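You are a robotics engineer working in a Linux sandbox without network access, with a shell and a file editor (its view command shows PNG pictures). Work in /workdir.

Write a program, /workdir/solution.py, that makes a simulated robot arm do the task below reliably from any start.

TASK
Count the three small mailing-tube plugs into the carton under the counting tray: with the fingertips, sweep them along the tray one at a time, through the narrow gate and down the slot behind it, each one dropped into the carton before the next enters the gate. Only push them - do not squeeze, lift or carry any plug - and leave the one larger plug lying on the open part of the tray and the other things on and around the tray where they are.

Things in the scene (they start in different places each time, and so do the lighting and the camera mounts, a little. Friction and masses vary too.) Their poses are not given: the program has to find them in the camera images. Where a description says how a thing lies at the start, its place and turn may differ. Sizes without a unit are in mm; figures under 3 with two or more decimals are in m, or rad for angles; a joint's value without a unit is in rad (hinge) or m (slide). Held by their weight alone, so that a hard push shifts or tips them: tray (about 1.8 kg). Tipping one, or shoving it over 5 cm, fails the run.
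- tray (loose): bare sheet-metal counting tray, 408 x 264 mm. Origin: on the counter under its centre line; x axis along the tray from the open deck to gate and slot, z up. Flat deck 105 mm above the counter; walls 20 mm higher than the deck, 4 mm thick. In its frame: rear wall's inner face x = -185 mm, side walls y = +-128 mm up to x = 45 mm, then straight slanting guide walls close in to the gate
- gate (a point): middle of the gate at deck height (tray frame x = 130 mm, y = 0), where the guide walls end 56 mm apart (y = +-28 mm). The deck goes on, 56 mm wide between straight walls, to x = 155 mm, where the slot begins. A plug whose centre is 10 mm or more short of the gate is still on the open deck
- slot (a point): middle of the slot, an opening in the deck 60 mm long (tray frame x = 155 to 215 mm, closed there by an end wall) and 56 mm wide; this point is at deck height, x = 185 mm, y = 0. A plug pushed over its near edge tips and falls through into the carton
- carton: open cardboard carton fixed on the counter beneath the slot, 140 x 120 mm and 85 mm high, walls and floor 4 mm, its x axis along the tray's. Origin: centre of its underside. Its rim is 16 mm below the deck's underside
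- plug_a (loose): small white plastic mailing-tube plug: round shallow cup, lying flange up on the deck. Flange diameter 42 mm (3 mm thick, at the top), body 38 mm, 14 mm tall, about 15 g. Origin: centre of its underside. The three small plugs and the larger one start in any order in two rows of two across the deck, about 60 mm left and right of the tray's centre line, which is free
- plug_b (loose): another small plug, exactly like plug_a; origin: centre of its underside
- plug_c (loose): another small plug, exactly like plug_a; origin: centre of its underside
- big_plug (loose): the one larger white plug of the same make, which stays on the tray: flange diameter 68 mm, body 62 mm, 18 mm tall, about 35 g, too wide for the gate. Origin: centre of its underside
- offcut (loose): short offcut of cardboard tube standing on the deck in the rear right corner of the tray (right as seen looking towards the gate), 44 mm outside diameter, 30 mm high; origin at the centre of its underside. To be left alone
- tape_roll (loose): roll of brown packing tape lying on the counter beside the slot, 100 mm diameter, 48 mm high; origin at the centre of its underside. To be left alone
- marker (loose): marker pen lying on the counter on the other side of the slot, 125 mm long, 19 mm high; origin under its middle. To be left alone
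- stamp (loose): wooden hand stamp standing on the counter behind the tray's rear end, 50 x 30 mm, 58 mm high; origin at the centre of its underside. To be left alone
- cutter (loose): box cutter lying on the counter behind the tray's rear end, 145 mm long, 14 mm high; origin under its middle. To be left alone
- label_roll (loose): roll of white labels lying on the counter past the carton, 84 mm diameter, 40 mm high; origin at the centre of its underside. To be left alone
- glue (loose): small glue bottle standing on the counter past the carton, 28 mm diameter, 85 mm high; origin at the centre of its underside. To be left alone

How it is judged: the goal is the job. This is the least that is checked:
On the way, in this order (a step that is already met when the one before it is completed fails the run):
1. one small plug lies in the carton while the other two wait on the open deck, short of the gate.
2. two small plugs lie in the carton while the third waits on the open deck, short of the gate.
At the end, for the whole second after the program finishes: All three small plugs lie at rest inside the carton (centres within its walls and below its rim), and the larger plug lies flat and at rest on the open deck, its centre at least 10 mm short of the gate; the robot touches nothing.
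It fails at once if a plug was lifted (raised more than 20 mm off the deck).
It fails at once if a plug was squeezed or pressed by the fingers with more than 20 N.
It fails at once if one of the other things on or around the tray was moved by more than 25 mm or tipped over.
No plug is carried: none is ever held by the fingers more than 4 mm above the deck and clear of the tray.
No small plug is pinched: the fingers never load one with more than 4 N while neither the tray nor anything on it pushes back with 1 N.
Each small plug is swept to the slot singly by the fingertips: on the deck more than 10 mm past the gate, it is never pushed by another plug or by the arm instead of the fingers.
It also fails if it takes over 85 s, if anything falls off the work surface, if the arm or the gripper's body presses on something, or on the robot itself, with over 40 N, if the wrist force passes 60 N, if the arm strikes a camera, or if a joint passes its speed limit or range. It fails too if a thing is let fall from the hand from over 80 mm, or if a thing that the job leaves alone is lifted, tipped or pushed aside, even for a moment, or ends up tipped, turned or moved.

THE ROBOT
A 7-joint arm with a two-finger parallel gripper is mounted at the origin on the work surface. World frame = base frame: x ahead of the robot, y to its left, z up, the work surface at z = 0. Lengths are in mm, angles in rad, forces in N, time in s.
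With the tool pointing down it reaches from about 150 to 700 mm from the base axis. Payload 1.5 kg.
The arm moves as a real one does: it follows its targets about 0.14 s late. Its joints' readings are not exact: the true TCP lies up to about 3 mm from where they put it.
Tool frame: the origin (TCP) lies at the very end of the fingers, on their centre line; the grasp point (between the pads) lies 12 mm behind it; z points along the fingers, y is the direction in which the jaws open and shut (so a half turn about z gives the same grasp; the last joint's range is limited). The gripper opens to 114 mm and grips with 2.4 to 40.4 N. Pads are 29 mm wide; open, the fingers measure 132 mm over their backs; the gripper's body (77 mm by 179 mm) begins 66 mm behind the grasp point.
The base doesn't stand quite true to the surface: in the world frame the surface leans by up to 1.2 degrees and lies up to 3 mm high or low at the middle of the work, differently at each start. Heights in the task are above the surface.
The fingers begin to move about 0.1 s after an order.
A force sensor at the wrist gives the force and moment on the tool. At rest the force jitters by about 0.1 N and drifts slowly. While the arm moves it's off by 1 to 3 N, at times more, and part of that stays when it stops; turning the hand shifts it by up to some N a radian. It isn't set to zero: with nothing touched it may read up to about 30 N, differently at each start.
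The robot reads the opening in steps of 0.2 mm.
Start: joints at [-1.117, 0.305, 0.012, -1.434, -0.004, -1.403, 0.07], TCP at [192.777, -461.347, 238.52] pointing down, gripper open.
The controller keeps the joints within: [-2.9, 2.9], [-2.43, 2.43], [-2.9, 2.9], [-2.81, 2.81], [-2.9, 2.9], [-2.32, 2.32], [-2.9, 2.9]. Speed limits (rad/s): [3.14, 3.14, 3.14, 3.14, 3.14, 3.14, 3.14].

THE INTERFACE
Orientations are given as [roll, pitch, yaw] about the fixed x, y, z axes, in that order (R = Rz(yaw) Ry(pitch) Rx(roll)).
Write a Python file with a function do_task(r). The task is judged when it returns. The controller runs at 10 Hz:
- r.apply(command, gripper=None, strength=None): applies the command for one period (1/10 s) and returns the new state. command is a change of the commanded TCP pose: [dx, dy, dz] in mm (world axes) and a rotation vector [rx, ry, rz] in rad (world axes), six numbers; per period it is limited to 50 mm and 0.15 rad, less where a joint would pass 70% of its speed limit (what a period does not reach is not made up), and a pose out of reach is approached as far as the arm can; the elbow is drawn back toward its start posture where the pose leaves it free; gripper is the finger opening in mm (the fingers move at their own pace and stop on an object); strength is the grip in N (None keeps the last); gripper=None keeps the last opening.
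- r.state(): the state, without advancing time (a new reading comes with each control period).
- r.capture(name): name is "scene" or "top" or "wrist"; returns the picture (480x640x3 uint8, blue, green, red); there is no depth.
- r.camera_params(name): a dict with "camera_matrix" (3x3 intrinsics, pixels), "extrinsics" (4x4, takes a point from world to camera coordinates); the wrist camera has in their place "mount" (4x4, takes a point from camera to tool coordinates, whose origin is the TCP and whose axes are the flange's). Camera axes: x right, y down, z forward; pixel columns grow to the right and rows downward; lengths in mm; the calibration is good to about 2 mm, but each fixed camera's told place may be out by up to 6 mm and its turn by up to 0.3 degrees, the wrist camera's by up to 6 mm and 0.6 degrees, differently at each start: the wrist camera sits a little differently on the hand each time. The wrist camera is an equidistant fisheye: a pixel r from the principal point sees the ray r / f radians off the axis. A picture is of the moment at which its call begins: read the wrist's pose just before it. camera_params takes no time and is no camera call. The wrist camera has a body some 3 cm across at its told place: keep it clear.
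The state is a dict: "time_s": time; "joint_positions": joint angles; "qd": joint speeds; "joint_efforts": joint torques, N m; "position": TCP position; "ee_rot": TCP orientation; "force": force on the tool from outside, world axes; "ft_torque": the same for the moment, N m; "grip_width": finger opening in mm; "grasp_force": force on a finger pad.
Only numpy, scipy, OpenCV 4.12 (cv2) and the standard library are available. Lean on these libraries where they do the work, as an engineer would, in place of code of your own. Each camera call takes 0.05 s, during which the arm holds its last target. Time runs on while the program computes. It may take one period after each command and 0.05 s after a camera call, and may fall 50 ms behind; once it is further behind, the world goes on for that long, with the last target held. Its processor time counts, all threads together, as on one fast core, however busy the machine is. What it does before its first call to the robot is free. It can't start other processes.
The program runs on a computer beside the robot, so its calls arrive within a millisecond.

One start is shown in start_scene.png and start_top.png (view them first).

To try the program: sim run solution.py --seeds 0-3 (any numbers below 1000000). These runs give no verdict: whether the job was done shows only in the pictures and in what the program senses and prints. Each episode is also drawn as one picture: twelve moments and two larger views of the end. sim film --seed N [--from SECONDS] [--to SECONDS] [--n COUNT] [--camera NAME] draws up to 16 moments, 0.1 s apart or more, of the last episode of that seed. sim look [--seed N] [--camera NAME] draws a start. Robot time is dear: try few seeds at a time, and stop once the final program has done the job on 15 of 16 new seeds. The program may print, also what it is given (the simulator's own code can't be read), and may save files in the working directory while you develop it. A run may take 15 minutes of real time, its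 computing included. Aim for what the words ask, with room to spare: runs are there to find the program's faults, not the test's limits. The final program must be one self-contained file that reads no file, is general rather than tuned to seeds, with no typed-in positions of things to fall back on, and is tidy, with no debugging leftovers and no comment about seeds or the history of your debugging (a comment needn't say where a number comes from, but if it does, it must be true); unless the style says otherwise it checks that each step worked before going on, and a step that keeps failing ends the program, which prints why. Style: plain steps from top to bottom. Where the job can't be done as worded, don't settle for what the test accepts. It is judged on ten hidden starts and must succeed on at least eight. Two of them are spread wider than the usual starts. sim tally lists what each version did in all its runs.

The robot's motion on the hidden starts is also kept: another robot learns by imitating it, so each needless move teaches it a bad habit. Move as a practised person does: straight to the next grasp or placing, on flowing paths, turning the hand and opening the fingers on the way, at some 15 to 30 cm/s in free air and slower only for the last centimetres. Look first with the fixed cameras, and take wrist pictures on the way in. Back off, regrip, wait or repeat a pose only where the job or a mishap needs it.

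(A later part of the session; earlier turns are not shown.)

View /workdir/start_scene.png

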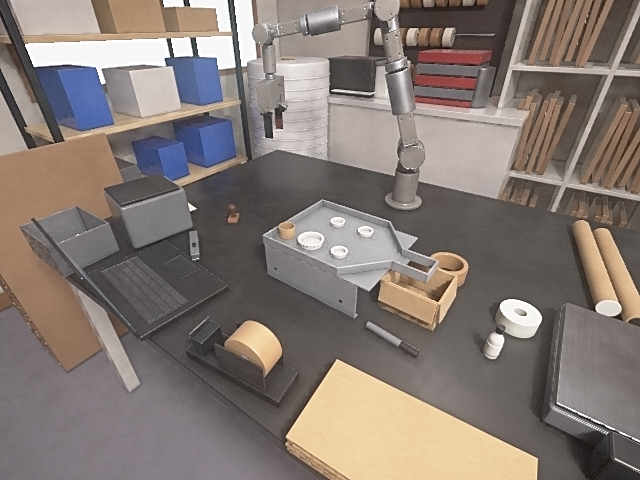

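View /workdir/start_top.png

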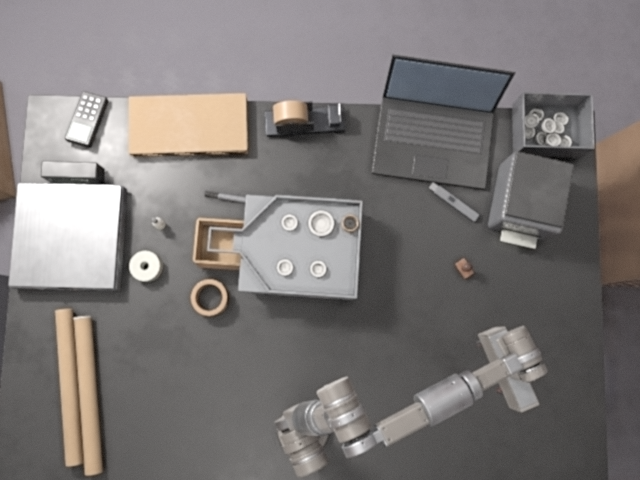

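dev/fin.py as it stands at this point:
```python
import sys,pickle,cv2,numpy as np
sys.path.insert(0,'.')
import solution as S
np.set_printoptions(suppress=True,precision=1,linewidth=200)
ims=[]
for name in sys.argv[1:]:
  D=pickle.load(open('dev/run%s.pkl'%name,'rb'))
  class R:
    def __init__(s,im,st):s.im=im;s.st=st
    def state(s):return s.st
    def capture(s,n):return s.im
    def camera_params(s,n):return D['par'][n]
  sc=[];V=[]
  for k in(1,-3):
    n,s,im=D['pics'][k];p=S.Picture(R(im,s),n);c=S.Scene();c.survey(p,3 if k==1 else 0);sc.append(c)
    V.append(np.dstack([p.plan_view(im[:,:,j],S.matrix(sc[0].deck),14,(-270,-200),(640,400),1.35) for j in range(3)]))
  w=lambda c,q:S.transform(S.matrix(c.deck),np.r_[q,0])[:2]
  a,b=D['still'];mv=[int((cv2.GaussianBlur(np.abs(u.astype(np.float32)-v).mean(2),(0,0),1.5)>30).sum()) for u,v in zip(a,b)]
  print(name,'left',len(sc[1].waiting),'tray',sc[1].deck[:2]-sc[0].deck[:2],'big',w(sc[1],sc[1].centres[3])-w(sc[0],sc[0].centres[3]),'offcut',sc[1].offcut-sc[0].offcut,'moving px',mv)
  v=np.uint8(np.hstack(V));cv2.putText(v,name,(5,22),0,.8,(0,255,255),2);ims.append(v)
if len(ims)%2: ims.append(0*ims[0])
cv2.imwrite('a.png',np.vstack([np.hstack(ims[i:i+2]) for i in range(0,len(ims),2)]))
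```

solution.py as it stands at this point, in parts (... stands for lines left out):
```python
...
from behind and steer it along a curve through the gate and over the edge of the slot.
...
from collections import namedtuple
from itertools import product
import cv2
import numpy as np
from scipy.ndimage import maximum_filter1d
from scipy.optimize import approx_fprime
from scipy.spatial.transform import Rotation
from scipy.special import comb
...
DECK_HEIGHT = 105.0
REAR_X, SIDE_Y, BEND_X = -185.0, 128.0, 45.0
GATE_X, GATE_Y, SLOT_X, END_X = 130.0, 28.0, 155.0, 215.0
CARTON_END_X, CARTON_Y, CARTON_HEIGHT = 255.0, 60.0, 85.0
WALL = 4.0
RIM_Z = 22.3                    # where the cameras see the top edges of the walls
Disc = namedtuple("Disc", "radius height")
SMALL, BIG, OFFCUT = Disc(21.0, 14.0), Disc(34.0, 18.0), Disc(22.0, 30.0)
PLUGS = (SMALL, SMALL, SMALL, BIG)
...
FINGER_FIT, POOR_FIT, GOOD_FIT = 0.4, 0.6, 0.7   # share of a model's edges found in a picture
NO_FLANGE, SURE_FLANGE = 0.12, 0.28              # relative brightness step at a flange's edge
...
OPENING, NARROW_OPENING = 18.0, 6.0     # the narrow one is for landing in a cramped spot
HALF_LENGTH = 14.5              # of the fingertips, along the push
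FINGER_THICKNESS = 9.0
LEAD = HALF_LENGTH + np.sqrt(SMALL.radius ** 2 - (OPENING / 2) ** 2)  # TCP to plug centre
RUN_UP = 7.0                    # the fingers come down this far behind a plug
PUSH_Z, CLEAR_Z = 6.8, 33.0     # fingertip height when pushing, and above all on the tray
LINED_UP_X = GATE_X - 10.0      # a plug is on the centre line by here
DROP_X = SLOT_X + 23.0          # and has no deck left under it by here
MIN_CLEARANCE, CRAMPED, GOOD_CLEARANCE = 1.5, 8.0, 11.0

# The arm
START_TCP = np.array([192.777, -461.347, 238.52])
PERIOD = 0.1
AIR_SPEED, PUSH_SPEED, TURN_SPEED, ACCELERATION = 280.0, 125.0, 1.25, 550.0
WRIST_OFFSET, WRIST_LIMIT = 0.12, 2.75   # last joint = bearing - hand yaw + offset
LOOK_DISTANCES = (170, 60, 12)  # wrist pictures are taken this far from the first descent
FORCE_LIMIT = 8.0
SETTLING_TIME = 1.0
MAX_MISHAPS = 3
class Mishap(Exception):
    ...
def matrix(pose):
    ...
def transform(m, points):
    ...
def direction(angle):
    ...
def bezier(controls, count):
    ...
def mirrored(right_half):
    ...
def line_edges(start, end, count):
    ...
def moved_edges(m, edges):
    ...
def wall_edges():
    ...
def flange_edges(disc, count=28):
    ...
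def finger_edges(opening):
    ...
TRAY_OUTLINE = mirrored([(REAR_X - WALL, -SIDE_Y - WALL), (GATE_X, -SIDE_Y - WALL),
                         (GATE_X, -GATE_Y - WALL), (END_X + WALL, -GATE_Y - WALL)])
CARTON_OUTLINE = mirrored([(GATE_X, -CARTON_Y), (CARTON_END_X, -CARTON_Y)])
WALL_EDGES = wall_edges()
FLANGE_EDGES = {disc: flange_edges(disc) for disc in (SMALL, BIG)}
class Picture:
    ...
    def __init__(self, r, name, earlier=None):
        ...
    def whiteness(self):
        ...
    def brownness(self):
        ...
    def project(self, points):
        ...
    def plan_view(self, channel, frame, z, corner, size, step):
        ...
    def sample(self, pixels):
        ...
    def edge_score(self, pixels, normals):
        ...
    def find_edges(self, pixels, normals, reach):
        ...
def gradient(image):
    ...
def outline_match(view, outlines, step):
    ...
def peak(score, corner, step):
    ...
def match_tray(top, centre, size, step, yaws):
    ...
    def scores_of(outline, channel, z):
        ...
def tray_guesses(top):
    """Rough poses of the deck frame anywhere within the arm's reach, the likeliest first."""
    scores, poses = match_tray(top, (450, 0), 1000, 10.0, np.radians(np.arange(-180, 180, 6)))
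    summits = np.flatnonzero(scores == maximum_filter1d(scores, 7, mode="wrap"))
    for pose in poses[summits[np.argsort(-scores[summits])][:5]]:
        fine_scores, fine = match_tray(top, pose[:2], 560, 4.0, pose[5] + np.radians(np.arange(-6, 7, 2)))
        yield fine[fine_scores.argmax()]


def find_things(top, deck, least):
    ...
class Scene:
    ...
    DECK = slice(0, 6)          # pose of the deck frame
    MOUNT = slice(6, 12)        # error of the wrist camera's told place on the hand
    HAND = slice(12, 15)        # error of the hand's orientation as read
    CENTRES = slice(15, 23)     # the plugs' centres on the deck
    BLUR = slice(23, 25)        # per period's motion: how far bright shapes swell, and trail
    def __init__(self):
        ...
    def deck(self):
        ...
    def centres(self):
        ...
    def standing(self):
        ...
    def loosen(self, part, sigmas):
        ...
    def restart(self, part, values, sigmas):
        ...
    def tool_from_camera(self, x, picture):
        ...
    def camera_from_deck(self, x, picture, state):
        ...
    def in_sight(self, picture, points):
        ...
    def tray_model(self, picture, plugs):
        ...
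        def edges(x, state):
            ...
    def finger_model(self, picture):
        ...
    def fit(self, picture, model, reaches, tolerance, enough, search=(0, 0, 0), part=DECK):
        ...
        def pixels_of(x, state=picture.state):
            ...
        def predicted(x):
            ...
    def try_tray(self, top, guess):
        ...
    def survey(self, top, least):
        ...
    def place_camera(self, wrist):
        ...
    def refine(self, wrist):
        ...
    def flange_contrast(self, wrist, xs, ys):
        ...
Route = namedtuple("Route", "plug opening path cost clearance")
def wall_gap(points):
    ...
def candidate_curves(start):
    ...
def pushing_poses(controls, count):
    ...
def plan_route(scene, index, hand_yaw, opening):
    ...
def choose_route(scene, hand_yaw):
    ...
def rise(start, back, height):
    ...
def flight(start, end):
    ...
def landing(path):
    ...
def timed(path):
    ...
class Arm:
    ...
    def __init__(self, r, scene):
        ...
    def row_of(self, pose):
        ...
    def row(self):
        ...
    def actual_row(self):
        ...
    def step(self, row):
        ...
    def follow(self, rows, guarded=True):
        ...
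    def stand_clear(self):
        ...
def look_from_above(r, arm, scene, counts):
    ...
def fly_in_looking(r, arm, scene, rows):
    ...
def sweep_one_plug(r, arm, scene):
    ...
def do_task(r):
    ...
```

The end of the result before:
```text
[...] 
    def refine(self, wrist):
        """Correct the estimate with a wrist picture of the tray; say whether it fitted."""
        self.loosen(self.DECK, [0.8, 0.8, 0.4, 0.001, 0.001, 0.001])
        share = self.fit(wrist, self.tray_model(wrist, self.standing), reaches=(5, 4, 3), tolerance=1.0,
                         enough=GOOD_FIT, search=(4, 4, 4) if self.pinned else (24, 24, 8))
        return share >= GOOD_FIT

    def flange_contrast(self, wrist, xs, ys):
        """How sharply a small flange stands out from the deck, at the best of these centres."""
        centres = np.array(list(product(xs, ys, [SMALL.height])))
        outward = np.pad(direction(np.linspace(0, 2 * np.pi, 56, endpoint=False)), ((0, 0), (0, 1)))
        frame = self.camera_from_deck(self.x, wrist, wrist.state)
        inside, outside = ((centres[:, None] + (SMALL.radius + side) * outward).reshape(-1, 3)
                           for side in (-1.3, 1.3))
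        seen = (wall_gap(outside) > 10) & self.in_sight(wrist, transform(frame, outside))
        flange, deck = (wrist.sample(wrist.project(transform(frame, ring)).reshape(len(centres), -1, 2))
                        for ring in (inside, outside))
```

```bash
cd /workdir && cat > dev/drop.py <<'E'
"""Own planar model of a plug pushed over the slot's edge (penalty contacts), vectorised over cases."""
import numpy as np,itertools,sys
np.set_printoptions(suppress=True,precision=0,linewidth=200)
def run(v,mu,muf,xend,acc=550.,zf=6.8,T=1.2):
    n=len(v);g=9810.;cz=7.6;I=(3*19.5**2+14**2)/12
    boxes=[(-19,19,0-cz,11-cz),(-21,21,11-cz,14-cz)]
    corners=np.array([(x,z) for b in boxes for x in b[:2] for z in b[2:]])
    p=np.c_[np.full(n,145.),np.full(n,105+cz)];u=np.c_[v,0*v];th=np.zeros(n);w=np.zeros(n)
    fx=p[:,0]-21;dt=2e-5;k=4e5;c=500.
    out=dict(free=np.zeros(n),z0=p[:,1].copy(),fing=np.zeros(n),land=np.full(n,np.nan),ang=np.zeros(n),ofree=np.zeros(n),o0=np.zeros(n),vz=np.zeros(n),zs=np.zeros(n),xf=np.zeros(n))
    for it in range(int(T/dt)):
        fv=np.minimum(v,np.sqrt(2*acc*np.clip(xend-21-fx,0,None)));fx=fx+fv*dt
        cs,sn=np.cos(th),np.sin(th);F=np.c_[0*v,-g+0*v];M=0*v;touch=np.zeros(n,bool);tf=touch.copy();tl=touch.copy()
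        one=np.ones(n)
        obs=[((-100*one,155*one,101*one,105*one),mu,0*v,0),((215*one,219*one,101*one,125*one),mu,0*v,0),((100*one,300*one,-20*one,4*one),mu,0*v,2),((fx-29,fx,105+zf*one,200*one),muf,fv,1),((251*one,270*one,0*one,85*one),mu,0*v,2),((100*one,119*one,0*one,85*one),mu,0*v,2)]
        def push(r,nrm,d,m,vo):
            nonlocal F,M
            vel=u+w[:,None]*np.c_[-r[:,1],r[:,0]]-np.c_[vo,0*vo];t=np.c_[-nrm[:,1],nrm[:,0]]
            N=np.where(d>0,np.clip(k*d-c*(vel*nrm).sum(1),0,None),0)
            f=N[:,None]*nrm-(m*N*np.tanh((vel*t).sum(1)/3))[:,None]*t
            F=F+f;M=M+r[:,0]*f[:,1]-r[:,1]*f[:,0];return d>0
        Nn=np.array([[-1,0],[1,0],[0,-1],[0,1.]])
        for b,m,vo,kind in obs:
            if not((p[:,0]+23>b[0])&(p[:,0]-23<b[1])&(p[:,1]+23>b[2])&(p[:,1]-23<b[3])&np.isnan(out['land'])).any():continue
            hit=np.zeros(n,bool)
            for q in corners:
                r=np.c_[cs*q[0]-sn*q[1],sn*q[0]+cs*q[1]];P=p+r
                D=np.c_[P[:,0]-b[0],b[1]-P[:,0],P[:,1]-b[2],b[3]-P[:,1]]
                if (D.min(1)>0).any():hit|=push(r,Nn[D.argmin(1)],D.min(1),m,vo)
            if kind<2:
              for X,Z in((b[1] if b[0][0]<200 else b[0],b[2]),(b[1] if b[0][0]<200 else b[0],b[3])):
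                r=np.c_[X,Z]-p;lx,lz=cs*r[:,0]+sn*r[:,1],-sn*r[:,0]+cs*r[:,1]
                for bb in boxes:
                    D=np.c_[lx-bb[0],bb[1]-lx,lz-bb[2],bb[3]-lz]
                    if (D.min(1)>0).any():
                        a=-Nn[D.argmin(1)];hit|=push(r,np.c_[cs*a[:,0]-sn*a[:,1],sn*a[:,0]+cs*a[:,1]],D.min(1),m,vo)
            touch|=hit
            if kind==1:tf|=hit
            if kind==2:tl|=hit
        live=np.isnan(out['land']);oz=p[:,1]-cs*cz
        out['free']=np.where(live,np.maximum(out['free'],out['z0']-p[:,1]),out['free']);out['ofree']=np.where(live,np.maximum(out['ofree'],out['o0']-oz),out['ofree'])
        out['z0']=np.where(touch,p[:,1],out['z0']);out['o0']=np.where(touch,oz,out['o0']);out['fing']=np.where(tf&live,p[:,1],out['fing']);out['xf']=np.where(tf&live,fx+21,out['xf'])
        out['zs']=np.where(touch&live&~tl,p[:,1],out['zs'])
        out['ang']=np.where(live,np.degrees(th),out['ang']);out['vz']=np.where(live,u[:,1]**2/2/g,out['vz']);out['land']=np.where(live&tl,p[:,1],out['land'])
        if not live.any():break
        u=u+F*dt*live[:,None];w=w+M/I*dt*live;p=p+u*dt*live[:,None];th=th+w*dt*live
    return out
if __name__=='__main__':
    C=np.array(list(itertools.product((25,50,80,125,170),(.2,.35,.5,.7),(1.,),(178.,))))
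    o=run(*C.T)
    for i,cse in enumerate(C):print('v %3.0f mu %.2f'%tuple(cse[:2]),' '.join('%s %.0f'%(k,o[k][i]) for k in('free','ofree','vz','fing','xf','zs','land','ang')))
E
time python3 dev/drop.py
```

```bash
cd /workdir && python3 dev/ana.py 201 | grep -o 'push t [0-9.-]*'; sim film --help
```

```text
v  25 mu 0.20 free 88 ofree 77 vz 91 fing 112 xf 157 zs 107 land 19 ang -155
v  25 mu 0.35 free 95 ofree 83 vz 98 fing 112 xf 159 zs 107 land 12 ang -176
v  25 mu 0.50 free 95 ofree 82 vz 98 fing 112 xf 160 zs 106 land 12 ang -183
v  25 mu 0.70 free 93 ofree 81 vz 97 fing 112 xf 161 zs 106 land 12 ang -186
v  50 mu 0.20 free 90 ofree 78 vz 93 fing 112 xf 158 zs 107 land 17 ang -162
v  50 mu 0.35 free 96 ofree 83 vz 99 fing 112 xf 159 zs 107 land 11 ang -179
v  50 mu 0.50 free 95 ofree 82 vz 98 fing 112 xf 161 zs 106 land 11 ang -183
v  50 mu 0.70 free 94 ofree 81 vz 98 fing 112 xf 162 zs 105 land 12 ang -183
v  80 mu 0.20 free 92 ofree 80 vz 95 fing 112 xf 158 zs 107 land 15 ang -168
v  80 mu 0.35 free 96 ofree 83 vz 99 fing 112 xf 160 zs 106 land 10 ang -180
v  80 mu 0.50 free 95 ofree 82 vz 98 fing 112 xf 161 zs 106 land 11 ang -182
v  80 mu 0.70 free 94 ofree 81 vz 99 fing 112 xf 163 zs 105 land 11 ang -181
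v 125 mu 0.20 free 80 ofree 71 vz 84 fing 109 xf 164 zs 106 land 25 ang -120
v 125 mu 0.35 free 78 ofree 69 vz 84 fing 109 xf 165 zs 104 land 26 ang -117
v 125 mu 0.50 free 78 ofree 69 vz 84 fing 108 xf 167 zs 103 land 25 ang -123
v 125 mu 0.70 free 93 ofree 79 vz 98 fing 112 xf 163 zs 105 land 12 ang -175
v 170 mu 0.20 free 87 ofree 74 vz 91 fing 113 xf 158 zs 106 land 19 ang -153
v 170 mu 0.35 free 79 ofree 69 vz 84 fing 108 xf 165 zs 104 land 25 ang -121
v 170 mu 0.50 free 82 ofree 72 vz 84 fing 107 xf 166 zs 107 land 25 ang -123
v 170 mu 0.70 free 93 ofree 80 vz 98 fing 112 xf 163 zs 105 land 12 ang -176

real	0m59.150s
user	0m59.401s
sys	0m0.036s
```

```text
push t 3.5-5.8
push t 7.7-10.6
push t 12.6-15.8
usage: sim film [-h] [--seed SEED] [--from START] [--to STOP] [--n N]
                [--camera CAMERA]

options:
  -h, --help       show this help message and exit
  --seed SEED
  --from START
  --to STOP
  --n N
  --camera CAMERA
```

```bash
cd /workdir && python3 dev/ana.py 16 2>/dev/null| grep -o 'push t [0-9.-]* z [0-9.]*'; sim film --seed 201 --from 5.2 --to 6.3 --n 12; sim film --seed 201 --from 5.2 --to 6.3 --n 12 --camera xx
```

```text
push t 4.1-6.7 z 3.8..9.6
push t 8.3-8.5 z 8.9..18.6
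push t 15.3-17.5 z 5.3..6.8
push t 19.4-22.4 z 5.0..7.0
picture: /workdir/pics/part_3_201.png
refused: cameras: scene, top, wrist
```

```bash
cd /workdir && sim film --seed 201 --from 5.2 --to 6.0 --n 9 --camera wrist; sim film --seed 201 --from 5.2 --to 6.0 --n 9 --camera scene
```

View /workdir/pics/part_3_201.png

```text
picture: /workdir/pics/part_4_201.png
picture: /workdir/pics/part_5_201.png
```

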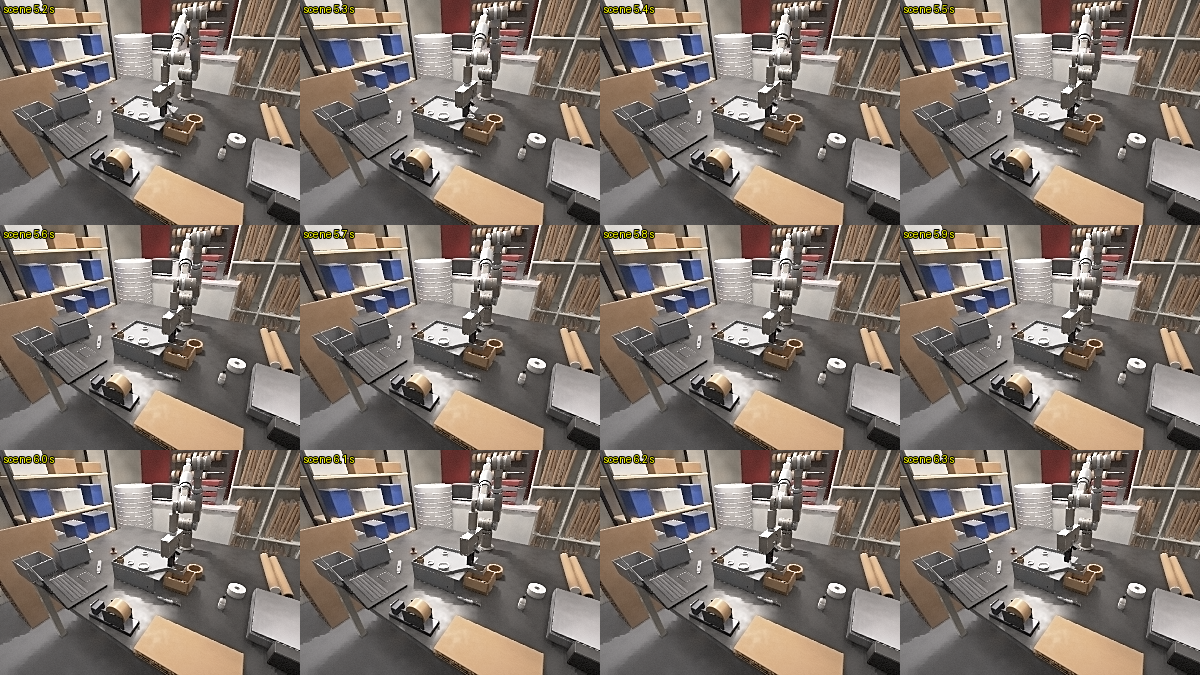

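View /workdir/pics/part_4_201.png

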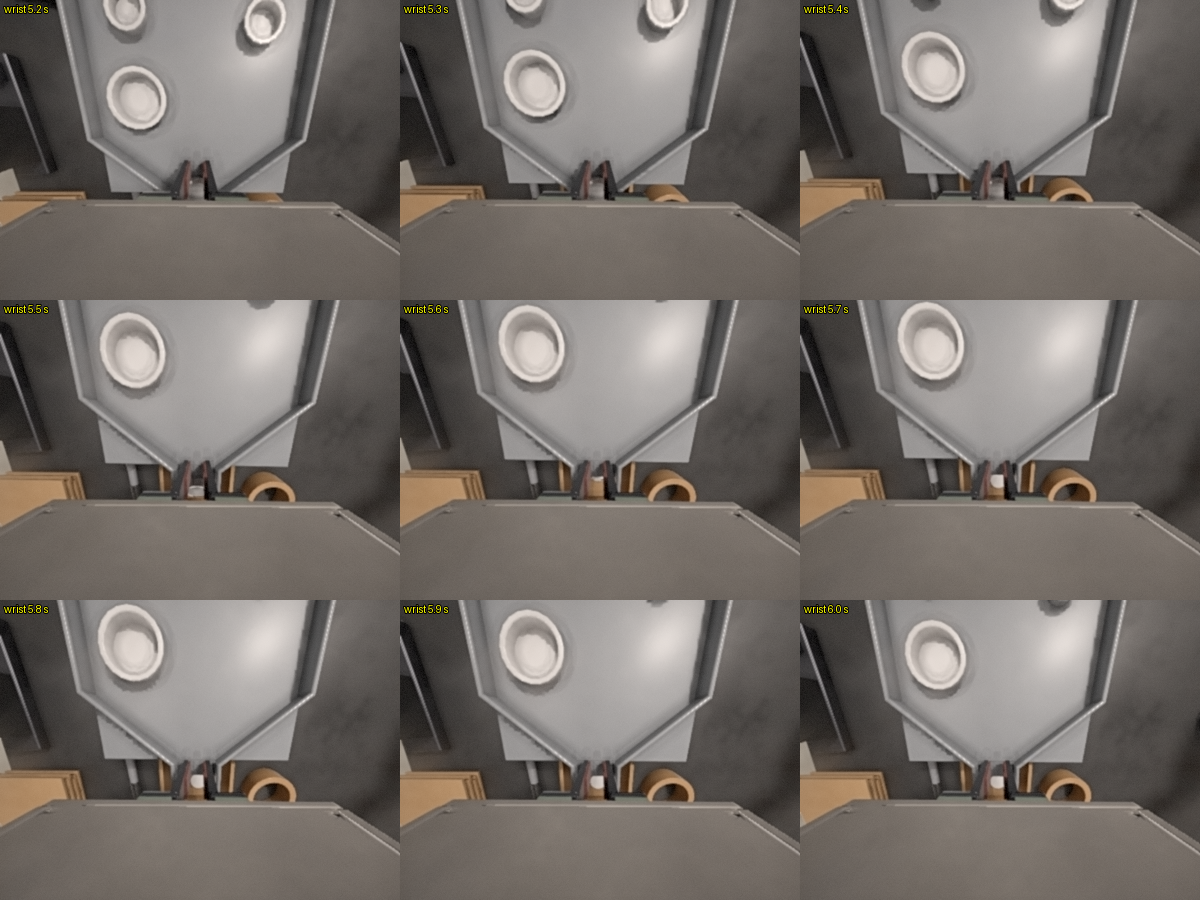

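```bash
cd /workdir && cat > dev/drop2.py <<'E'
import sys;sys.path.insert(0,'dev')
from drop import *
rng=np.random.default_rng(0)
V=(60,100,125,150,180,220);X=(172,178,186);n=40
v=np.repeat(V,len(X)*n).astype(float);xe=np.tile(np.repeat(X,n),len(V)).astype(float)
mu=rng.uniform(.2,.7,len(v));muf=rng.uniform(.6,1.3,len(v));zf=rng.uniform(3,9,len(v))
o=run(v*rng.uniform(.93,1.05,len(v)),mu,muf,xe+rng.normal(0,1.5,len(v)),zf=zf,T=.7)
f=o['ofree'].reshape(len(V),len(X),n)
for i,a in enumerate(V):print(a,' | '.join('x%d med %.0f p90 %.0f max %.0f flat %.2f'%(x,np.median(f[i,j]),np.percentile(f[i,j],90),f[i,j].max(),(f[i,j]>76).mean()) for j,x in enumerate(X)))
E
time python3 dev/drop2.py
```

```text
60 x172 med 81 p90 83 max 84 flat 0.97 | x178 med 81 p90 83 max 85 flat 1.00 | x186 med 81 p90 83 max 84 flat 1.00
100 x172 med 71 p90 82 max 83 flat 0.38 | x178 med 69 p90 80 max 83 flat 0.17 | x186 med 70 p90 80 max 83 flat 0.23
125 x172 med 71 p90 81 max 83 flat 0.38 | x178 med 69 p90 81 max 82 flat 0.23 | x186 med 69 p90 74 max 82 flat 0.07
150 x172 med 70 p90 78 max 84 flat 0.12 | x178 med 69 p90 81 max 82 flat 0.25 | x186 med 69 p90 73 max 77 flat 0.05
180 x172 med 70 p90 81 max 82 flat 0.30 | x178 med 69 p90 74 max 82 flat 0.10 | x186 med 70 p90 73 max 82 flat 0.03
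220 x172 med 70 p90 82 max 84 flat 0.23 | x178 med 70 p90 76 max 80 flat 0.12 | x186 med 70 p90 73 max 80 flat 0.03

real	1m46.903s
user	1m47.075s
sys	0m0.093s
```

```bash
cd /workdir && python3 - <<'E'
s=open('solution.py').read()
def rep(a,b):
    global s
    assert s.count(a)==1,a
    s=s.replace(a,b)
rep("DROP_X = SLOT_X + 23.0          # and has no deck left under it by here","DROP_X = (SLOT_X + END_X) / 2   # and the push runs on to here, braking once it has tipped")
rep("""        fine_scores, fine = match_tray(top, pose[:2], 560, 4.0, pose[5] + np.radians(np.arange(-6, 7, 2)))
""","""        yaws = pose[5] + np.radians(np.arange(-6, 7, 2))
        fine_scores, fine = match_tray(top, pose[:2], 560, 4.0, yaws)
""")
open('solution.py','w').write(s)
E
cat > dev/go.sh <<'E'
#!/bin/bash
# usage: go.sh seeds...   (one recorded run each, on its own line of the tally)
cd /workdir
for s in "$@"; do (cat solution.py ${EXTRA} dev/wrap.py; echo; echo "RECORDING = $s") > devrun.py; sim run devrun.py --seeds $s; mv dev/rec_*.pkl dev/run$s.pkl; python3 dev/ana.py $s; done
E
md5sum solution.py; dev/go.sh 301 302 303 304 | grep -v -e '^1 run' -e drawn -e printed; python3 dev/fin.py 301 302 303 304; sim tally | tail -5
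```

```text
6062dca3452a1c62f63abd60570c895b  solution.py
seed 301: ran (22.63 s, 1.43 s of it while the program computed)
  peaks (forces smoothed over 0.04 s; joint_speed as a share of its limit): {'wrist_N': 3.76, 'joint_speed': 0.31}
    Three small plugs swept into the carton.
  deck [577.7  20.8 100.4] [ 0.9  0.2 89.8] mount [ 2.3  0.1 -2.8] first move 1.54 end 17.7 q7 0.07 2.38 max gap 0.24
  fits 0.0:0.82/66 0.1:0.82/264 0.1:0.82/264 0.1:0.88/376 3.4:0.98/192 4.0:1.00/206 4.3:1.00/168 6.0:1.00/112 10.2:0.96/81 15.0:0.99/97
  deck drift [-5.5  0.1  4.8] [ 0.2 -0.7  0.4] [ 0.2 -0.1  0.4] [0.9 0.1 0.1] [ 0.  -0.3 -0.4] [ 0.1  0.1 -0.1] [ 0. -0. -0.] evid [0.23, 0.0, 0.38, 0.0, 0.3, 0.0]
  land [0.8 0.2] zc 5.7  push t 5.0-7.4 z 2.8..7.6 gate|y| 0.9 xend 152.6 dF 1.6 pathdev 5.2 clear 10.5 yaw0 -136
  land [1.4 0.3] zc 6.7  push t 9.0-11.5 z 4.6..6.7 gate|y| 0.8 xend 152.7 dF 2.1 pathdev 1.8 clear 12.0 yaw0 -208
  land [0.3 0.6] zc 7.7  push t 13.4-16.2 z 4.7..6.9 gate|y| 0.9 xend 152.2 dF 1.1 pathdev 3.0 clear 12.0 yaw0 -188
  CLEAR big 8.3 offcut 85.9 wall 9.1 small-before-landing [5.4 4.5 4.9] open [18.0, 18.0, 18.0]
seed 302: ran (23.4 s, 1.5 s of it while the program computed)
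  peaks (forces smoothed over 0.04 s; joint_speed as a share of its limit): {'wrist_N': 2.62, 'joint_speed': 0.3}
    Three small plugs swept into the carton.
  deck [546.3 -65.1 104.2] [-0.3 -0.1 91.8] mount [ 5.3 -1.  -2.4] first move 1.48 end 18.4 q7 0.07 2.41 max gap 0.23
  fits 0.0:1.00/66 0.1:0.90/264 0.1:0.90/264 0.1:0.93/376 3.1:0.99/185 3.6:1.00/208 3.9:0.98/181 5.8:0.98/111 10.2:0.96/101 15.7:0.99/92
  deck drift [-5.9 -7.3  0.4] [-0.9  0.3  0.8] [-0.2  1.1  0.4] [0.9 0.9 0.5] [ 0.3 -0.  -0. ] [ 0.1  0.4 -0.1] [0. 0. 0.] evid [0.34, 0.0, 0.36, 0.0, 0.29, 0.0]
  land [0.5 0.5] zc 5.2  push t 4.6-7.1 z 3.0..7.3 gate|y| 1.9 xend 152.6 dF 1.9 pathdev 3.7 clear 11.9 yaw0 -148
  land [2.  0.7] zc 7.0  push t 8.9-11.5 z 5.5..6.7 gate|y| 1.3 xend 153.8 dF 2.7 pathdev 2.5 clear 10.7 yaw0 -240
  land [2.1 1.2] zc 7.5  push t 13.4-16.8 z 1.6..6.3 gate|y| 1.8 xend 151.3 dF 1.8 pathdev 3.2 clear 11.1 yaw0 -204
  CLEAR big 10.3 offcut 10.2 wall 8.2 small-before-landing [4.5 4.2 3.2] open [18.0, 18.0, 18.0]
seed 303: ran (22.08 s, 1.28 s of it while the program computed)
  peaks (forces smoothed over 0.04 s; joint_speed as a share of its limit): {'wrist_N': 2.17, 'joint_speed': 0.52}
    Three small plugs swept into the carton.
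  deck [486.5  17.3 102.6] [  0.4   0.1 102.3] mount [-1.9 -3.3 -1.2] first move 1.43 end 17.1 q7 0.07 2.26 max gap 0.21
  fits 0.0:0.92/66 0.1:0.83/264 0.1:0.83/264 0.1:0.89/376 2.8:0.99/89 3.3:1.00/137 3.6:0.98/175 5.4:0.99/105 10.3:1.00/124 14.2:0.96/52
  deck drift [-5.7 -5.7  2.7] [-1.  -3.4  0.9] [-0.9 -0.7 -0.7] [-0.4 -0.9 -0.9] [-0.5  0.3 -0.3] [-0.7  0.4 -0.1] [ 0.  0. -0.] evid [0.64, 0.0, 0.59, 0.0, 0.5, 0.0]
  land [1.2 0.9] zc 6.7  push t 4.2-6.6 z 4.8..6.6 gate|y| 1.3 xend 152.4 dF 1.5 pathdev 1.4 clear 12.0 yaw0 -216
  land [2.  1.2] zc 6.4  push t 8.6-11.4 z 3.7..6.7 gate|y| 0.8 xend 151.7 dF 1.5 pathdev 2.3 clear 12.0 yaw0 -192
  land [4.  1.8] zc 6.2  push t 13.1-15.5 z 3.6..7.2 gate|y| 2.2 xend 152.2 dF 1.8 pathdev 3.6 clear 10.6 yaw0 -140
  CLEAR big 10.7 offcut 79.2 wall 7.9 small-before-landing [4.4 3.7 4.2] open [18.0, 18.0, 18.0]
seed 304: ran (22.05 s, 0.65 s of it while the program computed)
  peaks (forces smoothed over 0.04 s; joint_speed as a share of its limit): {'wrist_N': 2.66, 'joint_speed': 0.38}
    Three small plugs swept into the carton.
  deck [518.3 -39.2 104.5] [ 0.3 -0.6 94. ] mount [-3.8  2.7 -3.6] first move 0.78 end 17.1 q7 0.07 2.10 max gap 0.23
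  fits 0.0:0.91/66 0.1:0.79/264 0.1:0.79/264 0.1:0.84/376 2.4:0.93/177 2.9:0.97/213 3.2:0.96/195 5.1:0.94/106 9.2:0.99/84 14.4:0.95/93
  deck drift [ 4.4 -0.8 -0. ] [ 0.3  0.1 -1. ] [0.3 0.7 0. ] [1.1 0.2 0.4] [ 1.1 -0.   0.2] [-0.1  0.1 -0.1] [-0. -0. -0.] evid [0.52, 0.02, 0.61, 0.02, 0.57, 0.02]
  land [1.2 0.6] zc 6.7  push t 3.9-6.3 z 3.6..8.5 gate|y| 2.7 xend 152.1 dF 1.4 pathdev 2.7 clear 11.0 yaw0 -148
  land [0.8 1.8] zc 8.3  push t 8.1-10.6 z 5.8..6.9 gate|y| 0.7 xend 152.4 dF 2.0 pathdev 2.1 clear 10.4 yaw0 -220
  land [2.7 3.9] zc 6.2  push t 12.6-15.5 z 2.7..6.5 gate|y| 2.2 xend 151.2 dF 1.6 pathdev 2.6 clear 8.2 yaw0 -132
  CLEAR big 14.4 offcut 7.4 wall 5.6 small-before-landing [4.  3.7 3.9] open [18.0, 18.0, 6.0]
301 left 0 tray [0.  0.1] big [0.  0.1] offcut [0. 0.] moving px [35, 0]
302 left 0 tray [0.2 0.2] big [0.1 0.1] offcut [0. 0.] moving px [0, 0]
303 left 0 tray [-0.1 -0. ] big [-0.1  0.1] offcut [0. 0.] moving px [0, 5]
304 left 0 tray [-0.   0.1] big [0.1 0. ] offcut [0. 0.] moving px [0, 0]
version 14, devrun.py: 1 runs, on seeds 301; peak wrist force 4 N, highest fall 58 mm, largest shift of a thing to be left alone 0 mm
version 15, devrun.py: 1 runs, on seeds 302; peak wrist force 3 N, highest fall 53 mm, largest shift of a thing to be left alone 0 mm
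version 16, devrun.py: 1 runs, on seeds 303; peak wrist force 2 N, highest fall 55 mm, largest shift of a thing to be left alone 0 mm
version 17, devrun.py: 1 runs, on seeds 304; peak wrist force 3 N, highest fall 64 mm, largest shift of a thing to be left alone 0 mm
The program as it stands hasn't run.
```

View /workdir/a.png

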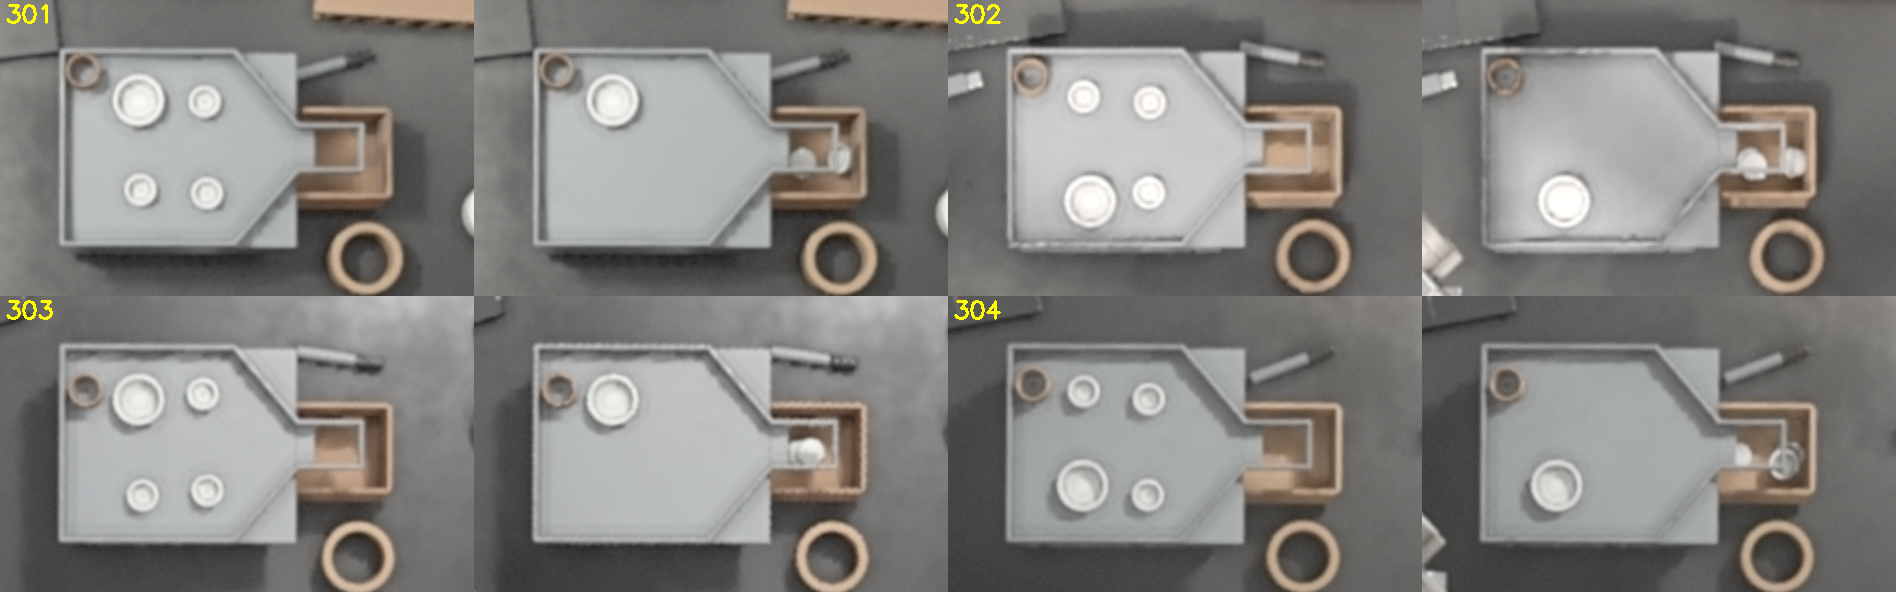

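```bash
cd /workdir && dev/go.sh 305 306 307 308 | grep -v -e '^1 run' -e drawn -e printed; python3 dev/fin.py 305 306 307 308; sim tally | tail -5
```

View /workdir/a.png

```text
seed 305: ran (23.55 s, 0.75 s of it while the program computed)
  peaks (forces smoothed over 0.04 s; joint_speed as a share of its limit): {'wrist_N': 2.28, 'joint_speed': 0.4}
    Three small plugs swept into the carton.
  deck [487.3 139.5 105.1] [ 0.2 -0.7 91.6] mount [-1.  -2.  -4.8] first move 0.90 end 18.6 q7 0.07 2.74 max gap 0.20
  fits 0.0:0.85/66 0.1:0.97/264 0.1:0.97/264 0.1:0.98/376 2.7:1.00/59 3.1:1.00/115 3.5:1.00/185 5.3:1.00/116 10.3:1.00/130 15.9:1.00/110
  deck drift [ 9.  -4.2 -0.8] [-0.5 -1.3 -2.2] [-0.5 -0.7 -0.8] [-0.2 -0.3 -1.4] [ 0.3  0.3 -0.1] [-0.   0.2  0. ] [-0.  0.  0.] evid [0.33, 0.0, 0.31, 0.0, 0.33, 0.0]
  land [1.9 1.7] zc 5.2  push t 4.0-6.7 z 4.6..6.6 gate|y| 1.9 xend 152.6 dF 2.1 pathdev 2.7 clear 12.0 yaw0 -208
  land [3.7 1.6] zc 7.7  push t 8.6-11.6 z 5.1..6.9 gate|y| 1.5 xend 152.6 dF 1.6 pathdev 2.8 clear 12.0 yaw0 -188
  land [3.1 2.4] zc 7.0  push t 13.6-17.1 z 2.9..7.6 gate|y| 1.2 xend 151.4 dF 1.6 pathdev 3.7 clear 9.1 yaw0 -136
  CLEAR big 14.6 offcut 10.6 wall 6.8 small-before-landing [3.5 3.4 3.7] open [18.0, 18.0, 6.0]
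seed 306: ran (23.77 s, 0.97 s of it while the program computed)
  peaks (forces smoothed over 0.04 s; joint_speed as a share of its limit): {'wrist_N': 2.54, 'joint_speed': 0.39}
    Three small plugs swept into the carton.
  deck [505.6  61.3 108.7] [  0.1  -1.  101.4] mount [ 2.7 -2.2 -3.4] first move 1.12 end 18.8 q7 0.07 2.04 max gap 0.20
  fits 0.0:0.95/66 0.1:0.82/264 0.1:0.82/264 0.1:0.88/376 3.0:1.00/155 3.5:1.00/215 3.9:0.98/195 5.8:0.97/110 11.1:0.82/119 16.1:0.98/106
  deck drift [-0.6 -3.7 -4.5] [-0.8 -0.3 -3.1] [-0.5  0.3 -1.9] [ 0.3  0.4 -1.6] [ 0.6 -0.1 -0.2] [ 0.1  0.2 -0. ] [-0. -0.  0.] evid [0.59, 0.03, 0.64, 0.03, 0.61, 0.03]
  land [1.7 0.8] zc 5.2  push t 4.5-7.1 z 2.4..8.1 gate|y| 2.5 xend 152.0 dF 1.4 pathdev 2.7 clear 11.0 yaw0 -152
  land [1.  0.8] zc 8.5  push t 9.0-12.2 z 4.8..8.3 gate|y| 1.4 xend 151.7 dF 1.5 pathdev 2.5 clear 10.5 yaw0 -204
  land [2.9 3.6] zc 6.7  push t 14.3-17.3 z 3.2..8.2 gate|y| 2.6 xend 151.1 dF 1.9 pathdev 2.6 clear 8.5 yaw0 -132
  CLEAR big 14.0 offcut 8.6 wall 5.9 small-before-landing [5.6 2.4 3.4] open [18.0, 18.0, 6.0]
seed 307: ran (21.81 s, 1.11 s of it while the program computed)
  peaks (forces smoothed over 0.04 s; joint_speed as a share of its limit): {'wrist_N': 2.57, 'joint_speed': 0.45}
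    Three small plugs swept into the carton.
  deck [534.7 -13.1 104. ] [  0.7  -0.6 102.9] mount [-2.4 -5.8 -3.3] first move 1.31 end 16.9 q7 0.07 2.06 max gap 0.15
  fits 0.0:0.89/66 0.1:0.85/264 0.1:0.85/264 0.1:0.90/376 2.6:0.81/108 3.1:0.99/162 3.4:1.00/195 5.3:1.00/112 10.2:1.00/126 14.1:0.98/60
  deck drift [ 2.6 -2.7  0.5] [-1.2 -0.4 -1.8] [-1.6  0.6 -1.6] [-0.7  0.9 -0.9] [-0.5  1.  -0.1] [-0.7  0.8 -0.1] [0. 0. 0.] evid [0.29, 0.0, 0.31, 0.0, 0.29, 0.0]
  land [2.3 1.7] zc 7.1  push t 4.1-6.5 z 4.4..6.4 gate|y| 1.3 xend 151.1 dF 2.0 pathdev 2.4 clear 12.0 yaw0 -204
  land [1.  1.2] zc 7.2  push t 8.5-11.3 z 3.2..8.8 gate|y| 2.3 xend 151.6 dF 2.5 pathdev 3.3 clear 12.0 yaw0 -188
  land [4.4 1.2] zc 7.5  push t 13.0-15.3 z 3.1..6.6 gate|y| 1.1 xend 150.9 dF 2.5 pathdev 2.9 clear 12.0 yaw0 -132
  CLEAR big 12.1 offcut 83.6 wall 5.3 small-before-landing [3.5 3.  3.7] open [18.0, 18.0, 18.0]
seed 308: ran (22.89 s, 1.19 s of it while the program computed)
  peaks (forces smoothed over 0.04 s; joint_speed as a share of its limit): {'wrist_N': 2.74, 'joint_speed': 0.29}
    Three small plugs swept into the carton.
  deck [573.9 -80.  102.7] [-0.6  0.1 81.6] mount [-4.5  2.9 -0.9] first move 1.22 end 17.9 q7 0.07 2.52 max gap 0.21
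  fits 0.0:0.92/66 0.1:0.79/264 0.1:0.79/264 0.1:0.85/376 2.8:0.99/181 3.3:1.00/201 3.7:0.99/186 5.4:0.95/110 10.9:0.98/124 15.1:0.94/66
  deck drift [-1.9  2.9  2.5] [-0.7 -0.5  0.7] [-0.2  0.7  0.5] [0.7 0.2 0.7] [ 0.2 -0.3 -0.1] [-0.  -0.3 -0. ] [-0.  0. -0.] evid [0.61, 0.01, 0.63, 0.01, 0.62, 0.01]
  land [0.7 0.3] zc 4.5  push t 4.3-6.7 z 3.2..9.0 gate|y| 1.0 xend 153.0 dF 1.7 pathdev 3.7 clear 12.0 yaw0 -148
  land [2.  1.1] zc 7.1  push t 8.6-12.2 z 1.5..8.9 gate|y| 0.9 xend 152.5 dF 1.3 pathdev 3.0 clear 9.9 yaw0 -208
  land [1.7 0.8] zc 7.5  push t 13.9-16.4 z 5.8..6.9 gate|y| 1.3 xend 153.8 dF 2.1 pathdev 2.4 clear 9.6 yaw0 -236
  CLEAR big 14.6 offcut 9.4 wall 8.7 small-before-landing [4.5 3.5 3.7] open [18.0, 18.0, 6.0]
305 left 0 tray [-0.1 -0.2] big [-0.1 -0. ] offcut [0. 0.] moving px [0, 0]
306 left 0 tray [0.1 0.1] big [0.1 0. ] offcut [0. 0.] moving px [7, 0]
307 left 0 tray [-0.  0.] big [0.  0.1] offcut [0. 0.] moving px [15, 0]
308 left 0 tray [-0.1  0. ] big [ 0. -0.] offcut [0. 0.] moving px [185, 2]
version 18, devrun.py: 1 runs, on seeds 305; peak wrist force 2 N, highest fall 61 mm, largest shift of a thing to be left alone 0 mm
version 19, devrun.py: 1 runs, on seeds 306; peak wrist force 2 N, highest fall 71 mm, largest shift of a thing to be left alone 0 mm
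version 20, devrun.py: 1 runs, on seeds 307; peak wrist force 3 N, highest fall 56 mm, largest shift of a thing to be left alone 0 mm
version 21, devrun.py: 1 runs, on seeds 308; peak wrist force 3 N, highest fall 69 mm, largest shift of a thing to be left alone 0 mm
The program as it stands hasn't run.
```

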